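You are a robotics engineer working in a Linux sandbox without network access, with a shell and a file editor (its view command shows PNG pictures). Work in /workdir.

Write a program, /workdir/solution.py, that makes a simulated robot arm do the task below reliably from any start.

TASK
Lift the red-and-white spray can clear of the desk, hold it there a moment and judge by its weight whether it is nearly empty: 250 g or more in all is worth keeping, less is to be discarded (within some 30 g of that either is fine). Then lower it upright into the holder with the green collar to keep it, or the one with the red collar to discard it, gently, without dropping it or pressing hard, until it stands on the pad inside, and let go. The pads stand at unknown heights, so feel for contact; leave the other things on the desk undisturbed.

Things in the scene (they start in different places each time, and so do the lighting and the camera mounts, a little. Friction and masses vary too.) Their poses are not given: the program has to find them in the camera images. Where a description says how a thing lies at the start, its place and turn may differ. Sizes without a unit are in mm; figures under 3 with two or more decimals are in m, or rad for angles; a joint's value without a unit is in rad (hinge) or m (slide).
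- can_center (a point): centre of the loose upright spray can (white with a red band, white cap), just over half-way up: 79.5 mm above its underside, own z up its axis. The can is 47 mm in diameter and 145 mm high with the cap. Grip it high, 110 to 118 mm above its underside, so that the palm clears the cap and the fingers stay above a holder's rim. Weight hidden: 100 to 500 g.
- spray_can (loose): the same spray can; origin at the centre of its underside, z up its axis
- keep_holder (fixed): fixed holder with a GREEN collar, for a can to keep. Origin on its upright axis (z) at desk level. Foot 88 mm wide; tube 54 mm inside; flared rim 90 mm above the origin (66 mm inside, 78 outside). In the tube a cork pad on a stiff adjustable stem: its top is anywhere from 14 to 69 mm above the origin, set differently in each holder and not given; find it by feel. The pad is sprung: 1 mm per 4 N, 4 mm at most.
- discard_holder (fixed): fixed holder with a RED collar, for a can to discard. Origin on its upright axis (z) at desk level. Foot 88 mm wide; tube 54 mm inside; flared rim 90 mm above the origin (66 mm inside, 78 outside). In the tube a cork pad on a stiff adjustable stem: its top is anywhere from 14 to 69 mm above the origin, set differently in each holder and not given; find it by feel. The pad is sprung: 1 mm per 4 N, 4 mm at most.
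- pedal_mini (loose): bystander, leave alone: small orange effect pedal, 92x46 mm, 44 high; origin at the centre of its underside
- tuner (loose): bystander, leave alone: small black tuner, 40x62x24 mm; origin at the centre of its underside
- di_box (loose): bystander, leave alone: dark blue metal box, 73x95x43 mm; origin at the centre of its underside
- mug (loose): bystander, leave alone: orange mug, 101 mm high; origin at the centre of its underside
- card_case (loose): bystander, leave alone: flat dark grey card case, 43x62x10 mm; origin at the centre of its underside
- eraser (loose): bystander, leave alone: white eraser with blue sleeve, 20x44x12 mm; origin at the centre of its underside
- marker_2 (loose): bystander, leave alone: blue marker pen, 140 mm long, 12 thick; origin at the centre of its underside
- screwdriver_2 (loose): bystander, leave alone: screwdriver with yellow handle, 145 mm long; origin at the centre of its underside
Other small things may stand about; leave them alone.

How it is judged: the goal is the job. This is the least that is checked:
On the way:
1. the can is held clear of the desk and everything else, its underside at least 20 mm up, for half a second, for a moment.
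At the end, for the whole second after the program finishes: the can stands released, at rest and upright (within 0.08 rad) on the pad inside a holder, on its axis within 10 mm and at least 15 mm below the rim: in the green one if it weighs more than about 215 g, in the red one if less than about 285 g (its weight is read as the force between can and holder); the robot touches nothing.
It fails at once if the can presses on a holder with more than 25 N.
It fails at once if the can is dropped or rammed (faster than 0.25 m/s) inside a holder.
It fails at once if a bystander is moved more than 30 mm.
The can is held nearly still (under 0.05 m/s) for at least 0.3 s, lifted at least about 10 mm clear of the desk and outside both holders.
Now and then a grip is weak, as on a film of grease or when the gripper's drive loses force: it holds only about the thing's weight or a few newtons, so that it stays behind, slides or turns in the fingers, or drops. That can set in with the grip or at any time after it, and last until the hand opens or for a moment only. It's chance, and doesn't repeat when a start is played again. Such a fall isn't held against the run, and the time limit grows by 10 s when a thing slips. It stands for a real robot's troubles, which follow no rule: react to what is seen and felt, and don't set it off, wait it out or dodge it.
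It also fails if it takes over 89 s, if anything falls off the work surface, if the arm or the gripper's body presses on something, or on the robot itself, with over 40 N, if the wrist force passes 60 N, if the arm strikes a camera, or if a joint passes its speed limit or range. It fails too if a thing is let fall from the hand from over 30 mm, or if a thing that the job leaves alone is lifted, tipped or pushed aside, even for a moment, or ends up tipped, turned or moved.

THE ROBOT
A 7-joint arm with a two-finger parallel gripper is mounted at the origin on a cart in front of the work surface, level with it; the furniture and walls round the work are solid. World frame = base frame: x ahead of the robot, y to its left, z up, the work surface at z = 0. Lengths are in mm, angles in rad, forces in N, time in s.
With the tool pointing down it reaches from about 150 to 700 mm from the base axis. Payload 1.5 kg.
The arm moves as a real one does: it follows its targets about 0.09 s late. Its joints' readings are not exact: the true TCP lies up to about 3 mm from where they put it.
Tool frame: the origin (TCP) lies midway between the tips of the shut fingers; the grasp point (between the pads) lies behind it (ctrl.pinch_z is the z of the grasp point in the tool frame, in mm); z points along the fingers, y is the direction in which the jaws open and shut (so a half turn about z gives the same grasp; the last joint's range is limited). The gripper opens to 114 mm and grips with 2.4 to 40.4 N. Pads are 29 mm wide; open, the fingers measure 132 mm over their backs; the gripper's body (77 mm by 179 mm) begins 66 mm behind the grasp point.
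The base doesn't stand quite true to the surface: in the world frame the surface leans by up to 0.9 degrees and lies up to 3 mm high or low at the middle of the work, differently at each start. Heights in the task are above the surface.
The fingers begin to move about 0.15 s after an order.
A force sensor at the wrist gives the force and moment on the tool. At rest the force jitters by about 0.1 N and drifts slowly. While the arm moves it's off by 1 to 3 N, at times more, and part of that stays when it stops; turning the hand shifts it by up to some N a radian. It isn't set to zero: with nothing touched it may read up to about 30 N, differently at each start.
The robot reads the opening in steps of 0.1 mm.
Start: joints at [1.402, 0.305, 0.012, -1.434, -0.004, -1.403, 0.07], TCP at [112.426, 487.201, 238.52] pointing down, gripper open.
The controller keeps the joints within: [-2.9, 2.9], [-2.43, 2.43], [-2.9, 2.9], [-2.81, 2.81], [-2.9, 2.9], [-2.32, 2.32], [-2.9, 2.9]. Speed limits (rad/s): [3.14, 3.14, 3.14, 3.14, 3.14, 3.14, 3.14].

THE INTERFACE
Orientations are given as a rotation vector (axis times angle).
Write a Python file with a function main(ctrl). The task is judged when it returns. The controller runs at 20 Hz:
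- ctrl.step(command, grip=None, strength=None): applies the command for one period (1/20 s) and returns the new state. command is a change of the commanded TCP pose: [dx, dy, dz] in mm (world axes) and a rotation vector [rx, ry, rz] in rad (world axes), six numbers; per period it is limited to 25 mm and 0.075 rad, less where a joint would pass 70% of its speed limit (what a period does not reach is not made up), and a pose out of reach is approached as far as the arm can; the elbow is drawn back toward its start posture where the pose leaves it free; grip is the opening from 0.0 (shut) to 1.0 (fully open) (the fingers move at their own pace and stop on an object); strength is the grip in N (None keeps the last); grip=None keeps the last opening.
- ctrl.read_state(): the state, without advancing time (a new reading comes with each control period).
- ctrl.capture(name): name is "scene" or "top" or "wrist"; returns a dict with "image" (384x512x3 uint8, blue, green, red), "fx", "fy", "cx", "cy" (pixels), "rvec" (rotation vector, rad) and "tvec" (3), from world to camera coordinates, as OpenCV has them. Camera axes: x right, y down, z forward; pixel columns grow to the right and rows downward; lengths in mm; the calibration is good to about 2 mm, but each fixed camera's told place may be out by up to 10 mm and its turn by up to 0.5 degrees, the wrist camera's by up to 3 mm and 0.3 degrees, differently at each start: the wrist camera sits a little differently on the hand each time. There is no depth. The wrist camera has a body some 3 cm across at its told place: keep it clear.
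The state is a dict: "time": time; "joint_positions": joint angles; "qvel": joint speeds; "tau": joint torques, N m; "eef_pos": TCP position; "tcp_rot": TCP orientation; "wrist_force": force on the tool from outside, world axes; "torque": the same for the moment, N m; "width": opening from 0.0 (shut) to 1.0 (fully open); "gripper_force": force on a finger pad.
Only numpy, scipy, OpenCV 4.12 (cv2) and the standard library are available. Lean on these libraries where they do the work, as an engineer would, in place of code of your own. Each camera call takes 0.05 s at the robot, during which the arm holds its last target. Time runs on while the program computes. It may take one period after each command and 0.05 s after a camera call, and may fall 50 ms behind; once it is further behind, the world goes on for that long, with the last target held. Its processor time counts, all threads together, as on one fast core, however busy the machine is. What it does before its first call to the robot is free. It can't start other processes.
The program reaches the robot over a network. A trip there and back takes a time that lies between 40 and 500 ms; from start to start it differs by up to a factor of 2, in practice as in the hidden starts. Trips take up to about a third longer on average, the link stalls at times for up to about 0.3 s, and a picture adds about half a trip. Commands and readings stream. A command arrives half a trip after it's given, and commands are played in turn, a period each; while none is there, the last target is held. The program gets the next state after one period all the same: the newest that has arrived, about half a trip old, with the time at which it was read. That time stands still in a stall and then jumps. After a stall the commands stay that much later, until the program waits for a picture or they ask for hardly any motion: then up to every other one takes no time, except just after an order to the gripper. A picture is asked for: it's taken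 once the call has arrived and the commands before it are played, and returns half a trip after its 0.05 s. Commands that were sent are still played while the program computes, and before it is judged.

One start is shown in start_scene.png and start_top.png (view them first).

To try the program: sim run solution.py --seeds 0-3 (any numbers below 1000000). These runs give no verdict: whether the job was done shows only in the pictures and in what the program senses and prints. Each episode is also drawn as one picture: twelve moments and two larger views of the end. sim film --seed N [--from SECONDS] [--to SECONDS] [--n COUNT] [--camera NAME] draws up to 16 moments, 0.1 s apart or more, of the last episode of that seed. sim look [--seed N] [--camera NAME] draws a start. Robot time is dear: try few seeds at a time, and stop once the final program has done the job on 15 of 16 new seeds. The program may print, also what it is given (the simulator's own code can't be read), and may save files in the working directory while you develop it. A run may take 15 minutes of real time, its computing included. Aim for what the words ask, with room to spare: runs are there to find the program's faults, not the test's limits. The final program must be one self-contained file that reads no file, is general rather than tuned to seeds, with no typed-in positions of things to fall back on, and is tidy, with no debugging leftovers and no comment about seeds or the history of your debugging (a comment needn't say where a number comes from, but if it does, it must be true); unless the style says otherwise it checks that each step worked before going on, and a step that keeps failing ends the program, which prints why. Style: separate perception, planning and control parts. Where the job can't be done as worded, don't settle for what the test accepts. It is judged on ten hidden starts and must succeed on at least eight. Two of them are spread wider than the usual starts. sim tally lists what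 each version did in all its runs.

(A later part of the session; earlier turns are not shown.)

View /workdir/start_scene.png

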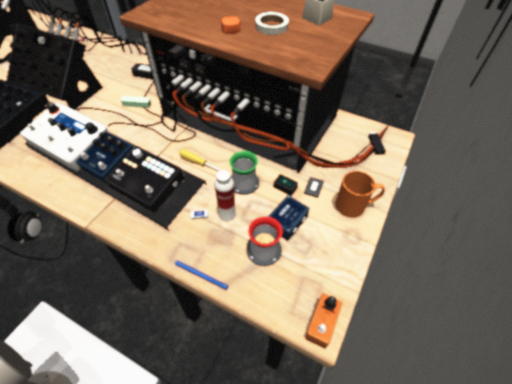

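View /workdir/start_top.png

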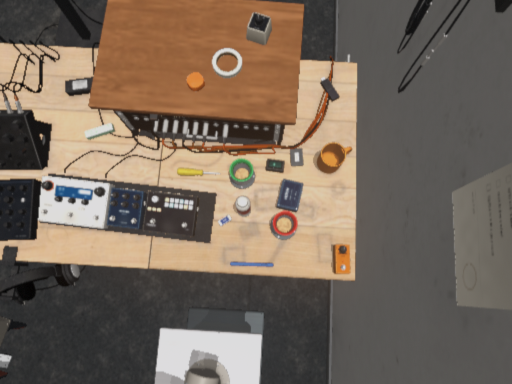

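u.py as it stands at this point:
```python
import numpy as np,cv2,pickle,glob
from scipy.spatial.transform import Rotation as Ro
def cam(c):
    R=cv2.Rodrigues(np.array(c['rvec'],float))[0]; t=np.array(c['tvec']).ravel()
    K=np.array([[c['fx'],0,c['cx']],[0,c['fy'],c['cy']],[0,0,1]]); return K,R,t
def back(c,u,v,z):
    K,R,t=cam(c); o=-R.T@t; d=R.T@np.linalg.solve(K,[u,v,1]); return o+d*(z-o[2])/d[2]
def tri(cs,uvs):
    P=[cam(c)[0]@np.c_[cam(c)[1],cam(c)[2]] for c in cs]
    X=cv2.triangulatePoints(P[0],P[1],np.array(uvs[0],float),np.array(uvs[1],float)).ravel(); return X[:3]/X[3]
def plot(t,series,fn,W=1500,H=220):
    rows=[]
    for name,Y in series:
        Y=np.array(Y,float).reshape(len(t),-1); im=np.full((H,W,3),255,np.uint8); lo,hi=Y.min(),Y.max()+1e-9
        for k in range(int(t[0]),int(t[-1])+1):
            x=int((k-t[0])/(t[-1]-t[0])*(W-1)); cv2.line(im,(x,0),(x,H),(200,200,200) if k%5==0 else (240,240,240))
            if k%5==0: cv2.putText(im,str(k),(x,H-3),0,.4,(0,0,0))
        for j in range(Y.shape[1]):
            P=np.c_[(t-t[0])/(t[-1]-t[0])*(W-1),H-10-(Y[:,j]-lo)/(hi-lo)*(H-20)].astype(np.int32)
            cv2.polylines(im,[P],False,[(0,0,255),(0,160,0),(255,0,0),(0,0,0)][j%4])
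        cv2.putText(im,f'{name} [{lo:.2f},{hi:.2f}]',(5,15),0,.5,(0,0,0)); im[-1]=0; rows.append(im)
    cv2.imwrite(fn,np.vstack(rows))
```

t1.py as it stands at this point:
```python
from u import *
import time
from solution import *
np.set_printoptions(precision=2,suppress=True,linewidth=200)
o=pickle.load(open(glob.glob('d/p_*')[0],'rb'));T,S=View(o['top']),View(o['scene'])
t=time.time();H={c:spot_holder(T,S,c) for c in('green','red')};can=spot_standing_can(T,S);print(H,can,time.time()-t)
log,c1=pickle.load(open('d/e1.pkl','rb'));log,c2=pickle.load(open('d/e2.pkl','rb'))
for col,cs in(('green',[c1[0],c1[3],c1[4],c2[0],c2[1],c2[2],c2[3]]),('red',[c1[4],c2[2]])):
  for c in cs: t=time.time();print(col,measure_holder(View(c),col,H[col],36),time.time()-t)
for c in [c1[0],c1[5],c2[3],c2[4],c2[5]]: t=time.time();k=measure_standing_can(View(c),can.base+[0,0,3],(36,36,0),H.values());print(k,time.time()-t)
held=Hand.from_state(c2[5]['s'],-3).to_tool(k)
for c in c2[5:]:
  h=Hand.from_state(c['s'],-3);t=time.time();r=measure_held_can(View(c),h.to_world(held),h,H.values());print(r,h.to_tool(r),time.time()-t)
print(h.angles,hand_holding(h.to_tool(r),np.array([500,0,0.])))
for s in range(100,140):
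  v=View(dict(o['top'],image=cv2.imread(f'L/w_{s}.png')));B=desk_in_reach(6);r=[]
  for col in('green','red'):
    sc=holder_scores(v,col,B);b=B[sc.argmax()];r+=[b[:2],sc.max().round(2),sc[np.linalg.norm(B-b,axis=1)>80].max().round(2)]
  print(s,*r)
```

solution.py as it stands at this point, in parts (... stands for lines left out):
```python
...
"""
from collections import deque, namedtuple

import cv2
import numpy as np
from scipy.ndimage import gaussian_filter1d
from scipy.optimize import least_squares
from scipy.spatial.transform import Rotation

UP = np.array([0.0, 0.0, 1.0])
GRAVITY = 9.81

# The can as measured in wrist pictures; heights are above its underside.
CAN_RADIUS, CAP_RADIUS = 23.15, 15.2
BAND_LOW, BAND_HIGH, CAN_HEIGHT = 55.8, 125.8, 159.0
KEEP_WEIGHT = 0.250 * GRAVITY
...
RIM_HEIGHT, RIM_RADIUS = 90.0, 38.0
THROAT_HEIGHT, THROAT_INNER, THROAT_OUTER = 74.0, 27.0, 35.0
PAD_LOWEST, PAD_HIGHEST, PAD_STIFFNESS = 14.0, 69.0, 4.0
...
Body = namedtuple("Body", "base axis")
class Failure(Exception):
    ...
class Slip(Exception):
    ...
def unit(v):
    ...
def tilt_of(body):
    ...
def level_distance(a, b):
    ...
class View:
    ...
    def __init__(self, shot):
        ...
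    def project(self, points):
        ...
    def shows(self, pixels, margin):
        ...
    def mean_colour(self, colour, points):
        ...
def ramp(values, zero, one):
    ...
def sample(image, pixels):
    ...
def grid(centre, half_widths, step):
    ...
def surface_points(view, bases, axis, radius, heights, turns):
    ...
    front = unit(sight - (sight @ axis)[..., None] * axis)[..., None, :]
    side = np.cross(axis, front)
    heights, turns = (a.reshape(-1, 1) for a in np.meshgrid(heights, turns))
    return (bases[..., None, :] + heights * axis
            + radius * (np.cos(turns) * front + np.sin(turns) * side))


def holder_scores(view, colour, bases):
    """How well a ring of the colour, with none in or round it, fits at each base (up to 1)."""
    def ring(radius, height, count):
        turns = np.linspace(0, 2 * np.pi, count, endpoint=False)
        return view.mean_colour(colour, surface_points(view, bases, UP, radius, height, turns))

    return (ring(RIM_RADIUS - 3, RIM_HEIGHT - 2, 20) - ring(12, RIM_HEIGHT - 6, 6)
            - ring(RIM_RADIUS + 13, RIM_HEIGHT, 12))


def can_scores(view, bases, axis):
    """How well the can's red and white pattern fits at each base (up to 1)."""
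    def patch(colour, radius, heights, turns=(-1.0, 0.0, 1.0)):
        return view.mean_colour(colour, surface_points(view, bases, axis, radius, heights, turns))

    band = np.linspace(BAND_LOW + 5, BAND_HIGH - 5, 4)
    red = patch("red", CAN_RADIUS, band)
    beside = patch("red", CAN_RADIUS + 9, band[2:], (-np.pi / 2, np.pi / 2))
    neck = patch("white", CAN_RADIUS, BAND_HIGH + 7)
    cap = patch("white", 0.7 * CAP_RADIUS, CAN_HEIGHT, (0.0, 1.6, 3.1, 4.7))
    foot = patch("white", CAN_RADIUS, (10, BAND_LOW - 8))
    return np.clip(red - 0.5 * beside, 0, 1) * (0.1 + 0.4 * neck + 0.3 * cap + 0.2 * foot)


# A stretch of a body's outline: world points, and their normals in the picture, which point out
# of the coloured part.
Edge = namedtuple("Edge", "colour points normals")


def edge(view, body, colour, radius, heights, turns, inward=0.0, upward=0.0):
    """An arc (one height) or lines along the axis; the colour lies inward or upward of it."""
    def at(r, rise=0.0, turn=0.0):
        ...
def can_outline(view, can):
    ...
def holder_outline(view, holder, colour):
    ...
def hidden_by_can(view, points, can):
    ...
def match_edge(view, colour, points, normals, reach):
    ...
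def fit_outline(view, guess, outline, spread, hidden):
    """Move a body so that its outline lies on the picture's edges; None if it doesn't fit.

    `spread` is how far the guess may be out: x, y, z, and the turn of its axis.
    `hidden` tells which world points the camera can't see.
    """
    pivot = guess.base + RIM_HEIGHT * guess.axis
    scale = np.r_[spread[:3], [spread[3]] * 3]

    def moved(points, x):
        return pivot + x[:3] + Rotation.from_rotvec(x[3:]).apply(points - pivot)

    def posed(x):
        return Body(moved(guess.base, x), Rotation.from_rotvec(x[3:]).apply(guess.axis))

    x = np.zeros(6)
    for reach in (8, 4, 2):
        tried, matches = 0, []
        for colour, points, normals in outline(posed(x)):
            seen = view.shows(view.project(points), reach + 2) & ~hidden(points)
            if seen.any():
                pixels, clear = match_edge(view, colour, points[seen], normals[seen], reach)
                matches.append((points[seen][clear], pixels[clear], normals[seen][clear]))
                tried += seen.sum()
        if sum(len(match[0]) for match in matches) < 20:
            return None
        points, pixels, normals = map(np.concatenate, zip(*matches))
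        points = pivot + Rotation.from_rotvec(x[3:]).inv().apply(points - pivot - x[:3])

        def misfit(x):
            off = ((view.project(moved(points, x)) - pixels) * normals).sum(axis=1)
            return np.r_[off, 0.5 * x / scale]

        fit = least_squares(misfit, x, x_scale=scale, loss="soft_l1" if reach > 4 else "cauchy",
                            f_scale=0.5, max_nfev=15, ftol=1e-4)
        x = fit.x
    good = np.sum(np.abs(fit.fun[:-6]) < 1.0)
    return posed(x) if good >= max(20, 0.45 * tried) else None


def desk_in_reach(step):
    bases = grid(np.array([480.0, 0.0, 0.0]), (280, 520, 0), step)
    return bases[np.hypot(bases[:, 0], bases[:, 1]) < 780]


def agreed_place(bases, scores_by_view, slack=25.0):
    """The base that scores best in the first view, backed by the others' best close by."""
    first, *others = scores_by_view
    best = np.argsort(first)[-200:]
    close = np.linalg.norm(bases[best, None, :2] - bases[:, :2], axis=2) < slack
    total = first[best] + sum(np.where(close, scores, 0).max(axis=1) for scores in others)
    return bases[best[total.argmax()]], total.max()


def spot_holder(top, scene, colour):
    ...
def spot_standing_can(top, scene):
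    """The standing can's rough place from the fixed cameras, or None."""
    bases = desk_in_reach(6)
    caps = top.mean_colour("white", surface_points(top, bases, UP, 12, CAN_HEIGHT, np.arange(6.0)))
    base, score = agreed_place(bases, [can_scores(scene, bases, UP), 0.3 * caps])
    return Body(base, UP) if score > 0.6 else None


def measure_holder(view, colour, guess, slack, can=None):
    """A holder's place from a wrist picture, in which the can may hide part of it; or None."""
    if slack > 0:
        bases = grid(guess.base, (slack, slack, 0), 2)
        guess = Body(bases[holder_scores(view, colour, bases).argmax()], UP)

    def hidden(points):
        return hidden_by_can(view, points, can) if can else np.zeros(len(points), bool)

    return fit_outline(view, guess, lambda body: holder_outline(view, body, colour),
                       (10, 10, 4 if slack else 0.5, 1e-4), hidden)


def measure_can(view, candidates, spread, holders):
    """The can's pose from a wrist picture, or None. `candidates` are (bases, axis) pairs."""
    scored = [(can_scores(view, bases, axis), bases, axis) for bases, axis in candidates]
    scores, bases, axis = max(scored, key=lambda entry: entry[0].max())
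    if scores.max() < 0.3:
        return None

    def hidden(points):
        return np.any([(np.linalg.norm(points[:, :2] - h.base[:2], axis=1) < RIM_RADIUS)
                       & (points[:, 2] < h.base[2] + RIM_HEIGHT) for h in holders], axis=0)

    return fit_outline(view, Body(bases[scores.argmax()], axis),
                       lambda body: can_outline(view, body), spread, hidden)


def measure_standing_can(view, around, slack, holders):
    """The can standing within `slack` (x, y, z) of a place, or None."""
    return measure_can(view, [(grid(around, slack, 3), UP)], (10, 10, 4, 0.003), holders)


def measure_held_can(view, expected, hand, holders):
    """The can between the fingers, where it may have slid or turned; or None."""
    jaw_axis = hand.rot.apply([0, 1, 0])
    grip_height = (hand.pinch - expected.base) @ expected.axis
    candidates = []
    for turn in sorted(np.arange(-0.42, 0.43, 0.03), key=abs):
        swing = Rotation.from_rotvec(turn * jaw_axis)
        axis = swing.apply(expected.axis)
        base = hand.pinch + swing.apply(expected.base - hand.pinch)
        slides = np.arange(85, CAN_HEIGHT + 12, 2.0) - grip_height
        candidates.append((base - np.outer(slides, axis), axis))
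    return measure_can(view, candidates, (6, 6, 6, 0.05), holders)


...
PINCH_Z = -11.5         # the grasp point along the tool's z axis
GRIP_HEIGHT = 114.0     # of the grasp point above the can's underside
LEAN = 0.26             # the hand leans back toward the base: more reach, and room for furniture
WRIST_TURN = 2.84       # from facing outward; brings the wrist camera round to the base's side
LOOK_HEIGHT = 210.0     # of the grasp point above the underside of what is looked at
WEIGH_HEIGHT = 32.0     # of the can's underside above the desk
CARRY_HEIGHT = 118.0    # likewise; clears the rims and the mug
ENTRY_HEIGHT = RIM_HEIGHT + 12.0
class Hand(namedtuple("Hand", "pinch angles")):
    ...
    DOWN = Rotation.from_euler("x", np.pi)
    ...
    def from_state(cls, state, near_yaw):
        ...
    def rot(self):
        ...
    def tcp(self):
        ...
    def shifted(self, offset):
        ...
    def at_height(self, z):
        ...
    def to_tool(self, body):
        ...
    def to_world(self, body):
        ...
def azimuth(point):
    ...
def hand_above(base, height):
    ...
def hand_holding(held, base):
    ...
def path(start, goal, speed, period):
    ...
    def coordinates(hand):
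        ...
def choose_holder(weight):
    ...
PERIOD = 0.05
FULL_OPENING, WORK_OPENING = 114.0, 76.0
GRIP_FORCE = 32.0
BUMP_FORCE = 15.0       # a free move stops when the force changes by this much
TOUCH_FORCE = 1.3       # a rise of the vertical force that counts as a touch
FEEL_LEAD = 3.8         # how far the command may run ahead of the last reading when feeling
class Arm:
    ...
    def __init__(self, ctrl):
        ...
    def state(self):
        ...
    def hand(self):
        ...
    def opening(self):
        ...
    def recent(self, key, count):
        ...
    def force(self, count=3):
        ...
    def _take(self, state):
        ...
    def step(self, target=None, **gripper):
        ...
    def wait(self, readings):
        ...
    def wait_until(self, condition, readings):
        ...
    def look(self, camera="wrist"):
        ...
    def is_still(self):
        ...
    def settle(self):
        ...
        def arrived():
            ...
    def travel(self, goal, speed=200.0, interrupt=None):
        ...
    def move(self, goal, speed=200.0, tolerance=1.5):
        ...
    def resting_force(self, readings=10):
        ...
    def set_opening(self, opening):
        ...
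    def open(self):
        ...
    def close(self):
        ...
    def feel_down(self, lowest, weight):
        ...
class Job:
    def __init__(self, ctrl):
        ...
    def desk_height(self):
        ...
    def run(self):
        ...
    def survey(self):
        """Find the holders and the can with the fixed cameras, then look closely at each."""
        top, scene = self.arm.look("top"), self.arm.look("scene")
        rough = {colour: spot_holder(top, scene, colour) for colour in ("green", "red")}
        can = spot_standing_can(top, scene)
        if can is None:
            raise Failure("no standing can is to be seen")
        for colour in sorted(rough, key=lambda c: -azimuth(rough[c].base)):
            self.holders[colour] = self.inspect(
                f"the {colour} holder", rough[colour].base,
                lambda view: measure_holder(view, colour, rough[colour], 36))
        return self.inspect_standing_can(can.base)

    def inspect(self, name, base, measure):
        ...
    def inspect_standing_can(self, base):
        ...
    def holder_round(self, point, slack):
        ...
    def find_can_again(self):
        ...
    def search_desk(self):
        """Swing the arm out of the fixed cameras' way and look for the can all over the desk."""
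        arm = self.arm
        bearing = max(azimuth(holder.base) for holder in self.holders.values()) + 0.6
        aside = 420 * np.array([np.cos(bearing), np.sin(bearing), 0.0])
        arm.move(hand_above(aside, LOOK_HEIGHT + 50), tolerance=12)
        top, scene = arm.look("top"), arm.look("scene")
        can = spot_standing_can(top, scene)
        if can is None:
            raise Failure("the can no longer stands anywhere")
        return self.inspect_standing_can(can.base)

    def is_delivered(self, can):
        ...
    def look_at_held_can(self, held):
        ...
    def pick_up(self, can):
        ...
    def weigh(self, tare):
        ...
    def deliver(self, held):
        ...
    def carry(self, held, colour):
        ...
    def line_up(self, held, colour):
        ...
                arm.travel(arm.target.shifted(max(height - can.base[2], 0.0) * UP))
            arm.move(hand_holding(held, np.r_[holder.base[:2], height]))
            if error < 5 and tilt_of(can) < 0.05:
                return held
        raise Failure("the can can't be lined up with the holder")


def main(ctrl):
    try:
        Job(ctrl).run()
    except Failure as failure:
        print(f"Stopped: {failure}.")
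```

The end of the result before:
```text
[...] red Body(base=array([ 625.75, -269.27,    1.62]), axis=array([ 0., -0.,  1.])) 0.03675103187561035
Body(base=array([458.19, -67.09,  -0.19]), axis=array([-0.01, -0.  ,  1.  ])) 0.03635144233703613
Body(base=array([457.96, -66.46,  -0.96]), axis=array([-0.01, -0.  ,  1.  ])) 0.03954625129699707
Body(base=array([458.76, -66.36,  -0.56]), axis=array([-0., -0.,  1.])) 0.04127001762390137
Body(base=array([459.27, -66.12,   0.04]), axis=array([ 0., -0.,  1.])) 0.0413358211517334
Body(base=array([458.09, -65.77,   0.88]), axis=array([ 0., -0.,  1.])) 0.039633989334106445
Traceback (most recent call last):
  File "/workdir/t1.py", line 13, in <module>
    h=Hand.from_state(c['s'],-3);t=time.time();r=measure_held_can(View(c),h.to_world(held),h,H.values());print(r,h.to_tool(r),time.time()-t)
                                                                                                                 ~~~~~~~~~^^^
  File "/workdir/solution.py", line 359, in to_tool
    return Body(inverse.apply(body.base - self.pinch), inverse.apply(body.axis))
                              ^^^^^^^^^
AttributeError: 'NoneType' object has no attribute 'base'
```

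```bash
cd /workdir; cat > t2.py <<'E'
from u import *
import solution as S
from solution import *
np.set_printoptions(precision=2,suppress=True,linewidth=200)
log,c2=pickle.load(open('d/e2.pkl','rb'))
k=Body(np.array([458.09,-65.77,.88]),UP);v=View(c2[5]);h=Hand.from_state(c2[5]['s'],-3)
print(h,can_scores(v,k.base[None],UP))
f=S.fit_outline
def g(view,guess,*a): print(guess);return f(view,guess,*a)
S.fit_outline=g
print(measure_held_can(v,k,h,[Body(np.array([600,0,0.]),UP)]))
E
python3 t2.py
```

```text
Hand(pinch=array([459.16, -68.07, 114.18]), angles=array([-2.88,  0.26,  0.  ])) [0.77]
Body(base=array([483.18, -59.07, -28.56]), axis=array([-0.17, -0.05,  0.98]))
None
```

```bash
cd /workdir; python3 - <<'E'
s=open('solution.py').read()
def rep(a,b,new):
    global s
    i=s.index(a);j=s.index(b,i);s=s[:i]+new+s[j:]
rep("def holder_scores","# A stretch of",'''def holder_scores(view, colour, bases):
    """How well a ring of the colour, with none in or round it, fits at each base (up to 1)."""
    def ring(radius, height, count):
        turns = np.linspace(0, 2 * np.pi, count, endpoint=False)
        points = np.column_stack([radius * np.cos(turns), radius * np.sin(turns), 0 * turns + height])
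        return view.mean_colour(colour, bases[:, None] + points)

    return (ring(RIM_RADIUS - 3, RIM_HEIGHT - 2, 20) - ring(12, RIM_HEIGHT - 6, 6)
            - ring(RIM_RADIUS + 13, RIM_HEIGHT, 12))


def can_scores(view, bases, axis, margin):
    """How well the can's pattern fits at each base (up to 1), judged `margin` from its edges."""
    def patch(colour, radius, heights, turns=(-1.0, 0.0, 1.0)):
        return view.mean_colour(colour, surface_points(view, bases, axis, radius, heights, turns))

    band = np.linspace(BAND_LOW + margin, BAND_HIGH - margin, 4)
    red = patch("red", CAN_RADIUS, band)
    beside = patch("red", CAN_RADIUS + margin, band[1:], (-np.pi / 2, np.pi / 2))
    neck = patch("white", CAN_RADIUS, BAND_HIGH + margin)
    cap = patch("white", 0.7 * CAP_RADIUS, CAN_HEIGHT, (0.0, 1.6, 3.1, 4.7))
    foot = patch("white", CAN_RADIUS, (margin, BAND_LOW - margin))
    return np.clip(red - 0.5 * beside, 0, 1) * (0.1 + 0.35 * neck + 0.25 * cap + 0.3 * foot)


''')
s=s.replace('''"""Move a body so that its outline lies on the picture's edges; None if it doesn't fit.
''','''"""Move a body so that its outline lies on the picture's edges; also the share that does.
''').replace('''< 20:
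            return None
''','''< 20:
            return guess, 0.0
''').replace('''    good = np.sum(np.abs(fit.fun[:-6]) < 1.0)
    return posed(x) if good >= max(20, 0.45 * tried) else None
''','''    return posed(x), np.sum(np.abs(fit.fun[:-6]) < 1.0) / tried
''')
rep("def desk_in_reach","def agreed_place",'''def desk_near(view, colour, height, slack, step=6):
    """Places on the desk within reach that have the colour within `slack` at a height above."""
    bases = grid(np.array([480.0, 0.0, 0.0]), (280, 520, 0), step)
    bases = bases[np.hypot(bases[:, 0], bases[:, 1]) < 780]
    size = 2 * int(slack * view.focal[0] / np.linalg.norm(view.eye - bases.mean(axis=0))) + 1
    nearby = cv2.dilate(view.maps[colour], np.ones((size, size), np.uint8))
    return bases[sample(nearby, view.project(bases + height * UP)[:, None])[:, 0] > 0.5]


''')
rep("def agreed_place","def measure_holder",'''def agreed_place(bases, scores, support, slack=25.0):
    """The best base by one camera's scores plus the other's close by, and that total."""
    best = np.argsort(scores)[-100:]
    close = cdist(bases[best], bases) < slack
    total = scores[best] + np.where(close, support, 0).max(axis=1)
    return bases[best[total.argmax()]], total.max()


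def spot_holder(top, scene, colour):
    """A holder's rough place from the fixed cameras, or None."""
    bases = desk_near(top, colour, RIM_HEIGHT, RIM_RADIUS + 20)
    if len(bases) == 0:
        return None
    base, score = agreed_place(bases, *(holder_scores(v, colour, bases) for v in (top, scene)))
    return Body(base, UP) if score > 0.6 else None


def spot_standing_can(top, scene):
    """The standing can's rough place from the fixed cameras, or None."""
    bases = desk_near(scene, "red", (BAND_LOW + BAND_HIGH) / 2, CAN_RADIUS)
    if len(bases) == 0:
        return None
    caps = top.mean_colour("white", surface_points(top, bases, UP, 12, CAN_HEIGHT, np.arange(6.0)))
    base, score = agreed_place(bases, can_scores(scene, bases, UP, 8), 0.3 * caps)
    return Body(base, UP) if score > 0.6 else None


''')
s=s.replace("from scipy.spatial.transform","from scipy.spatial.distance import cdist\nfrom scipy.spatial.transform")
s=s.replace('''    return fit_outline(view, guess, lambda body: holder_outline(view, body, colour),
                       (10, 10, 4 if slack else 0.5, 1e-4), hidden)
''','''    holder, share = fit_outline(view, guess, lambda body: holder_outline(view, body, colour),
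                                (10, 10, 4 if slack else 0.5, 1e-4), hidden)
    return holder if share > GOOD_FIT else None
''')
rep("def measure_can","def measure_standing_can",'''def measure_can(view, candidates, spread, holders, expected=None):
    """The can's pose from a wrist picture, or None. `candidates` are (bases, axis) pairs."""
    def hidden(points):
        return np.any([(np.linalg.norm(points[:, :2] - h.base[:2], axis=1) < RIM_RADIUS)
                       & (points[:, 2] < h.base[2] + RIM_HEIGHT) for h in holders], axis=0)

    def guesses():
        if expected:
            yield expected
        scored = [(can_scores(view, bases, axis, 4), bases, axis) for bases, axis in candidates]
        for scores, bases, axis in sorted(scored, key=lambda entry: -entry[0].max())[:4]:
            if scores.max() > 0.3:
                yield Body(bases[scores.argmax()], axis)

    best, best_share = None, GOOD_FIT
    for guess in guesses():
        can, share = fit_outline(view, guess, lambda body: can_outline(view, body), spread, hidden)
        if share > best_share:
            best, best_share = can, share
        if share > SURE_FIT:
            break
    return best


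''')
s=s.replace("(6, 6, 6, 0.05), holders)","(6, 6, 6, 0.05), holders, expected)").replace("for turn in sorted(np.arange(-0.42, 0.43, 0.03), key=abs):","for turn in np.arange(-0.42, 0.43, 0.03):")
s=s.replace('''perception

class View''','''perception

GOOD_FIT, SURE_FIT = 0.5, 0.75      # shares of an outline that lie on edges in the picture


class View''')
s=s.replace('''        if can is None:
            raise Failure("no standing can is to be seen")
''','''        if not (can and all(rough.values())):
            raise Failure("the fixed cameras don't show the can and both holders")
''')
s=s.replace('''def main(ctrl):
''','''def main(ctrl):
    cv2.setNumThreads(1)
''')
open('solution.py','w').write(s)
E
sed -i 's/;B=desk_in_reach(6);r=\[\]/;r=[]/; s/    sc=holder_scores/    B=desk_near(v,col,90,58);sc=holder_scores/; s/>80\].max()/>80].max(initial=0)/' t1.py; python3 t1.py
```

```text
{'green': Body(base=array([ 636., -102.,    0.]), axis=array([0., 0., 1.])), 'red': Body(base=array([ 624., -270.,    0.]), axis=array([0., 0., 1.]))} Body(base=array([456., -66.,   0.]), axis=array([0., 0., 1.])) 0.06168842315673828
green Body(base=array([641.96, -98.44,  -0.79]), axis=array([ 0., -0.,  1.])) 0.05095267295837402
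green Body(base=array([636.55, -98.56,   3.99]), axis=array([ 0., -0.,  1.])) 0.04237818717956543
green Body(base=array([638.62, -95.83,  -3.81]), axis=array([0., 0., 1.])) 0.05487775802612305
green Body(base=array([641.4 , -98.49,  -1.2 ]), axis=array([0., 0., 1.])) 0.053574562072753906
green Body(base=array([638.08, -98.58,   2.06]), axis=array([0., 0., 1.])) 0.045240163803100586
green Body(base=array([639.62, -96.7 ,  -1.69]), axis=array([0., 0., 1.])) 0.0405428409576416
green Body(base=array([639.28, -97.93,   3.82]), axis=array([-0.,  0.,  1.])) 0.04286813735961914
red Body(base=array([ 624.05, -269.22,    3.45]), axis=array([0., 0., 1.])) 0.036443233489990234
red Body(base=array([ 625.75, -269.27,    1.62]), axis=array([ 0., -0.,  1.])) 0.04227495193481445
Body(base=array([458.19, -67.09,  -0.19]), axis=array([-0.01, -0.  ,  1.  ])) 0.048370361328125
Body(base=array([457.96, -66.46,  -0.96]), axis=array([-0.01, -0.  ,  1.  ])) 0.048688650131225586
Body(base=array([458.76, -66.36,  -0.56]), axis=array([-0., -0.,  1.])) 0.05554556846618652
Body(base=array([459.27, -66.12,   0.06]), axis=array([ 0., -0.,  1.])) 0.053217172622680664
Body(base=array([458.09, -65.77,   0.88]), axis=array([ 0., -0.,  1.])) 0.05296206474304199
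Body(base=array([458.09, -65.77,   0.81]), axis=array([ 0., -0.,  1.])) Body(base=array([ 29.8 ,   2.52, 109.39]), axis=array([-0.26, -0.  , -0.97])) 0.04837322235107422
Body(base=array([458.04, -66.23,   1.18]), axis=array([ 0., -0.,  1.])) Body(base=array([ 29.49,   1.62, 108.82]), axis=array([-0.26, -0.  , -0.97])) 0.04902505874633789
Body(base=array([458.55, -66.26,  33.09]), axis=array([ 0., -0.,  1.])) Body(base=array([ 29.54,   1.59, 109.18]), axis=array([-0.26, -0.  , -0.97])) 0.05110931396484375
[-2.88  0.26  0.  ] Hand(pinch=array([500.94,  -1.38, 113.1 ]), angles=array([-2.84,  0.26,  0.  ]))
100 [624. -36.] 0.92 0.04 [ 510. -240.] 0.97 0.0
101 [ 456. -336.] 1.0 0.08 [630. -42.] 0.99 0.12
102 [570. -60.] 1.0 0.11 [ 612. -342.] 0.98 0.05
103 [ 582. -348.] 1.0 0.08 [618. -54.] 0.98 0.09
104 [612. -54.] 0.99 0.07 [ 534. -276.] 1.0 0.09
105 [648. -66.] 1.0 0.09 [ 612. -300.] 0.94 0.08
106 [ 504. -186.] 0.99 0.09 [666. -72.] 0.91 0.07
107 [540. -72.] 0.99 0.09 [ 546. -336.] 0.96 0.07
108 [588. -60.] 0.94 0.05 [ 492. -300.] 0.96 0.06
109 [ 612. -300.] 1.0 0.08 [ 660. -114.] 0.98 0.12
110 [ 636. -258.] 0.97 0.06 [534. -66.] 0.99 0.13
111 [564. -78.] 0.98 0.12 [ 564. -306.] 0.94 0.03
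112 [618. -78.] 0.98 0.08 [ 654. -210.] 0.97 0.08
113 [ 468. -102.] 0.99 0.1 [ 618. -228.] 0.98 0.07
114 [ 522. -294.] 1.0 0.11 [ 660. -162.] 0.9 0.06
115 [ 522. -294.] 1.0 0.08 [ 558. -162.] 0.96 0.0
116 [666.  12.] 0.95 0.06 [ 576. -306.] 0.86 0.0
117 [612. -78.] 0.99 0.09 [ 474. -204.] 0.97 0.16
118 [ 564. -192.] 1.0 0.08 [642. -84.] 0.98 0.06
119 [606. -60.] 1.0 0.07 [ 636. -288.] 0.95 0.15
120 [ 534. -126.] 0.99 0.08 [ 666. -186.] 0.99 0.1
121 [ 654. -114.] 0.99 0.1 [ 588. -234.] 0.91 0.05
122 [ 630. -108.] 0.91 0.05 [ 540. -264.] 0.93 0.05
123 [ 462. -210.] 1.0 0.1 [ 654. -138.] 0.94 0.12
124 [ 540. -276.] 1.0 0.09 [516. -84.] 1.0 0.09
125 [654. -30.] 0.96 0.04 [ 558. -240.] 0.91 0.03
126 [642. -42.] 0.99 0.1 [ 582. -360.] 0.98 0.05
127 [558. -78.] 1.0 0.12 [ 510. -204.] 0.98 0.01
128 [ 462. -210.] 0.99 0.08 [636. -54.] 0.99 0.09
129 [ 600. -234.] 1.0 0.09 [498. -96.] 1.0 0.05
130 [ 528. -336.] 1.0 0.07 [ 552. -162.] 1.0 0.09
131 [624. -84.] 0.98 0.01 [ 570. -282.] 0.98 0.11
132 [ 606. -300.] 1.0 0.11 [468. -66.] 0.97 0.09
133 [ 588. -114.] 1.0 0.08 [ 540. -294.] 0.99 0.0
134 [ 504. -342.] 0.86 0.03 [ 504. -138.] 0.93 0.03
135 [486. -66.] 1.0 0.16 [ 600. -180.] 0.91 0.14
136 [540. -72.] 1.0 0.12 [ 618. -288.] 0.97 0.0
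137 [ 552. -102.] 1.0 0.12 [ 666. -234.] 0.98 0.04
138 [ 540. -120.] 0.85 0.04 [ 600. -360.] 0.97 0.04
139 [ 528. -102.] 1.0 0.12 [ 582. -300.] 0.96 0.0
```

```bash
cd /workdir; cat > wrap.txt <<'E'

import pickle, time as _t
np.set_printoptions(precision=2, suppress=True, linewidth=200)
_main = main
class _Rec:
    def __init__(s, c): s.c=c; s.log=[]; s.caps=[]; s.pinch_z=c.pinch_z; s.t=0
    def read_state(s): return s.c.read_state()
    def step(s, cmd, **k):
        r=s.c.step(cmd, **k); s.log.append(dict(r, cmd=cmd)); s.t=r['time']; return r
    def capture(s, n):
        c=s.c.capture(n); s.caps.append(dict(c, name=n, s=s.c.read_state())); return c
def main(ctrl):
    r=_Rec(ctrl); G=globals(); P=print
    G['print']=lambda *a: P('%5.1f'%r.t,*a)
    def trace(o,n,f):
        g=o[n] if isinstance(o,dict) else getattr(o,n)
        def w(*a,**k):
            x=g(*a,**k); print(' ',n,f(a,x)); return x
        o.__setitem__(n,w) if isinstance(o,dict) else setattr(o,n,w)
    trace(G,'fit_outline',lambda a,x:f'{x[0].base} tilt {tilt_of(x[0]):.3f} share {x[1]:.2f} moved {x[0].base-a[1].base}')
    trace(Arm,'resting_force',lambda a,x:x)
    trace(Arm,'feel_down',lambda a,x:f'{x} z={a[0].hand.pinch[2]:.1f} w={a[0].opening:.1f}')
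    #HOOK
    try: _main(r)
    finally:
        fn='d/r_%d.pkl'%(_t.time()*10%1e7); pickle.dump((r.log,r.caps),open(fn,'wb')); P(fn,'j7max',max(abs(l['joint_positions'][6]) for l in r.log))
E
cat solution.py wrap.txt > dev.py; sim run dev.py --seeds 1-3
```

```text
seed 1: ran (52.43 s, 0.28 s of it while the program computed)
  peaks (forces smoothed over 0.04 s; joint_speed as a share of its limit): {'wrist_N': 6.18, 'joint_speed': 0.26}
  printed:
      7.6   fit_outline [610.36 -31.92  -1.01] tilt 0.000 share 0.75 moved [ 2.36  0.08 -1.01]
     11.8   fit_outline [ 574.23 -368.92   -1.47] tilt 0.000 share 0.65 moved [ 2.23 -0.92 -1.47]
     14.9   fit_outline [467.57 -86.46  -2.64] tilt 0.012 share 0.72 moved [-3.43  0.54 -1.4 ]
     17.3   resting_force [ 0.36 -3.13 -1.73]
     19.5   resting_force [ 0.54 -3.48 -1.87]
     22.7   resting_force [ 0.5  -3.13 -4.74]
     24.1   resting_force [ 0.56 -3.06 -4.75]
     25.9   resting_force [ 0.65 -3.13 -4.54]
     25.9   fit_outline [467.17 -87.59  30.37] tilt 0.016 share 0.76 moved [-0.39 -1.1   1.02]
     25.9 The can weighs 293 g.
     31.0   fit_outline [ 574.05 -368.75  100.84] tilt 0.013 share 0.71 moved [-0.24  0.1   0.53]
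     31.0   fit_outline [ 574.06 -368.75  100.77] tilt 0.013 share 0.72 moved [-0.2   0.08  3.32]
     31.0   fit_outline [ 591.96 -380.67   88.18] tilt 0.211 share 0.46 moved [-3.07 -6.17 21.16]
     31.0   fit_outline [ 574.08 -368.76  100.74] tilt 0.013 share 0.72 moved [-3.5   0.99  3.24]
     31.0   fit_outline [ 574.02 -368.72  100.97] tilt 0.012 share 0.71 moved [ 2.92 -0.74 -0.53]
     31.0   fit_outline [ 574.37 -369.04   -1.29] tilt 0.000 share 0.78 moved [ 0.14 -0.13  0.18]
     32.2   resting_force [ 0.63 -3.39 -4.54]
     47.4   feel_down True z=122.7 w=46.4
     47.4   fit_outline [ 565.28 -365.29    5.08] tilt 0.129 share 0.66 moved [-10.12   4.22  -5.85]
     47.4   fit_outline [ 565.88 -365.64    5.78] tilt 0.119 share 0.59 moved [-9.51  3.86 -3.84]
     47.4   fit_outline [ 548.17 -358.49    8.2 ] tilt 0.246 share 0.56 moved [0.11 3.48 1.16]
     47.4   fit_outline [ 564.07 -364.85    4.7 ] tilt 0.141 share 0.59 moved [-14.59   5.56  -4.97]
     47.4   fit_outline [ 548.18 -358.59    8.52] tilt 0.244 share 0.57 moved [-3.24  4.3   2.28]
     50.4   fit_outline [ 576.18 -370.29   11.7 ] tilt 0.009 share 0.78 moved [ 1.8  -1.24 -4.5 ]
     50.4 Done: the can stands in the green holder.
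    d/r_2189322.pkl j7max 2.8044859341999246
seed 2: ran (45.95 s, 0.05 s of it while the program computed)
  peaks (forces smoothed over 0.04 s; joint_speed as a share of its limit): {'wrist_N': 5.98, 'joint_speed': 0.26}
  printed:
      7.8   fit_outline [548.17 -65.96  -1.8 ] tilt 0.000 share 0.85 moved [ 2.17  0.04 -1.8 ]
     11.7   fit_outline [ 496.01 -312.18   -4.55] tilt 0.000 share 0.83 moved [ 2.01 -0.18 -4.55]
     13.9   fit_outline [ 503.94 -197.43   -7.02] tilt 0.011 share 0.85 moved [-0.06  0.57 -3.84]
     16.4   resting_force [-0.49 -1.33 -6.8 ]
     19.8   resting_force [-0.43 -1.2  -7.05]
     23.4   resting_force [ -0.45  -1.51 -10.51]
     23.4   fit_outline [ 502.92 -197.52   26.86] tilt 0.006 share 0.79 moved [-0.94  0.01  1.78]
     23.4 The can weighs 365 g.
     27.6   fit_outline [548.25 -65.17 100.25] tilt 0.005 share 0.76 moved [0.09 0.68 0.21]
     27.6   fit_outline [549.11 -65.89  -1.88] tilt 0.000 share 0.83 moved [ 0.94  0.08 -0.08]
     30.0   resting_force [ -0.72  -1.43 -10.44]
     40.4   feel_down True z=156.4 w=46.4
     40.4   fit_outline [548.83 -66.1   44.74] tilt 0.010 share 0.79 moved [-1.1  -0.3   0.52]
     43.7   fit_outline [549.51 -66.26  44.48] tilt 0.012 share 0.83 moved [-2.6  -0.37  4.87]
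     43.7 Done: the can stands in the green holder.
    d/r_2189192.pkl j7max 2.8158023515007042
seed 3: ran (44.03 s, 0.28 s of it while the program computed)
  peaks (forces smoothed over 0.04 s; joint_speed as a share of its limit): {'wrist_N': 6.06, 'joint_speed': 0.26}
  printed:
      7.5   fit_outline [ 469.32 -161.17   -4.78] tilt 0.000 share 0.84 moved [ 3.32  0.83 -4.78]
     10.2   fit_outline [ 667.38 -249.91   -2.99] tilt 0.000 share 0.87 moved [ 3.38  0.09 -2.99]
     13.0   fit_outline [523.01 -55.81  -7.93] tilt 0.018 share 0.85 moved [-1.99  1.19 -4.05]
     15.2   resting_force [ 1.39 -0.   -0.56]
     18.4   resting_force [ 1.88  0.05 -0.48]
     21.4   resting_force [ 1.94 -0.01 -5.44]
     21.4   fit_outline [522.02 -55.29  25.86] tilt 0.013 share 0.79 moved [-0.99  0.53  1.73]
     21.4 The can weighs 501 g.
     25.9   fit_outline [ 667.52 -249.77   98.2 ] tilt 0.011 share 0.72 moved [ 0.11 -0.06 -0.49]
     25.9   fit_outline [ 667.54 -249.77   98.13] tilt 0.011 share 0.73 moved [ 0.12 -0.06  0.2 ]
     25.9   fit_outline [ 684.7  -252.68   90.94] tilt 0.223 share 0.43 moved [-9.04 -1.45 22.76]
     25.9   fit_outline [ 684.41 -253.09   91.55] tilt 0.224 share 0.39 moved [-5.37 -2.08 26.04]
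     25.9   fit_outline [ 667.49 -249.71   98.36] tilt 0.012 share 0.73 moved [-3.32  0.19  0.42]
     25.9   fit_outline [ 667.76 -250.04   -2.96] tilt 0.000 share 0.82 moved [ 0.38 -0.13  0.03]
     27.0   resting_force [ 1.96 -0.01 -5.29]
     39.3   feel_down True z=125.4 w=46.4
     39.3   fit_outline [ 666.4  -249.9    13.07] tilt 0.001 share 0.63 moved [-2.03  0.47  0.67]
     39.3   fit_outline [ 666.13 -249.95   12.97] tilt 0.002 share 0.60 moved [-2.33  0.42  2.77]
     39.3   fit_outline [ 665.18 -249.63   12.41] tilt 0.013 share 0.64 moved [ 0.09  0.54 -1.85]
     39.3   fit_outline [ 667.42 -250.08   13.23] tilt 0.008 share 0.59 moved [-4.4   0.48  0.99]
     39.3   fit_outline [ 670.73 -251.44  -14.4 ] tilt 0.038 share 0.58 moved [-20.09   0.23   5.75]
     42.1   fit_outline [ 665.71 -250.52   12.74] tilt 0.001 share 0.82 moved [ 0.95 -0.48 -4.8 ]
     42.1 Done: the can stands in the green holder.
    d/r_2189135.pkl j7max 2.7968396184656936
seed 1 drawn, picture: /workdir/pics/film_6_1.png
seed 2 drawn, picture: /workdir/pics/film_6_2.png
seed 3 drawn, picture: /workdir/pics/film_6_3.png
3 run
```

View /workdir/pics/film_6_1.png

```bash
cd /workdir; cat > show.py <<'E'
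from u import *
import sys
log,caps=pickle.load(open(sys.argv[1],'rb'))
t0=float(sys.argv[2]) if len(sys.argv)>2 else 0
t1=float(sys.argv[3]) if len(sys.argv)>3 else 999
log=[l for l in log if t0<=l['time']<=t1]
g=lambda k:np.array([l[k] for l in log])
t=g('time');F=g('wrist_force')
plot(t,[('z',g('eef_pos')[:,2]),('cmd',np.clip(g('cmd')[:,:3],-1,1)),('Fxy',F[:,:2]),('Fz',F[:,2]),('w',g('width')*114),('gf',g('gripper_force'))],'m.png',H=150)
w=[c['image'] for c in caps if t0<=c['s']['time']<=t1]
while len(w)%4: w.append(0*w[0])
cv2.imwrite('m2.png',np.vstack([np.hstack(w[i:i+4]) for i in range(0,len(w),4)]))
E
python3 show.py d/r_2189322.pkl
```

View /workdir/m.png

View /workdir/m2.png

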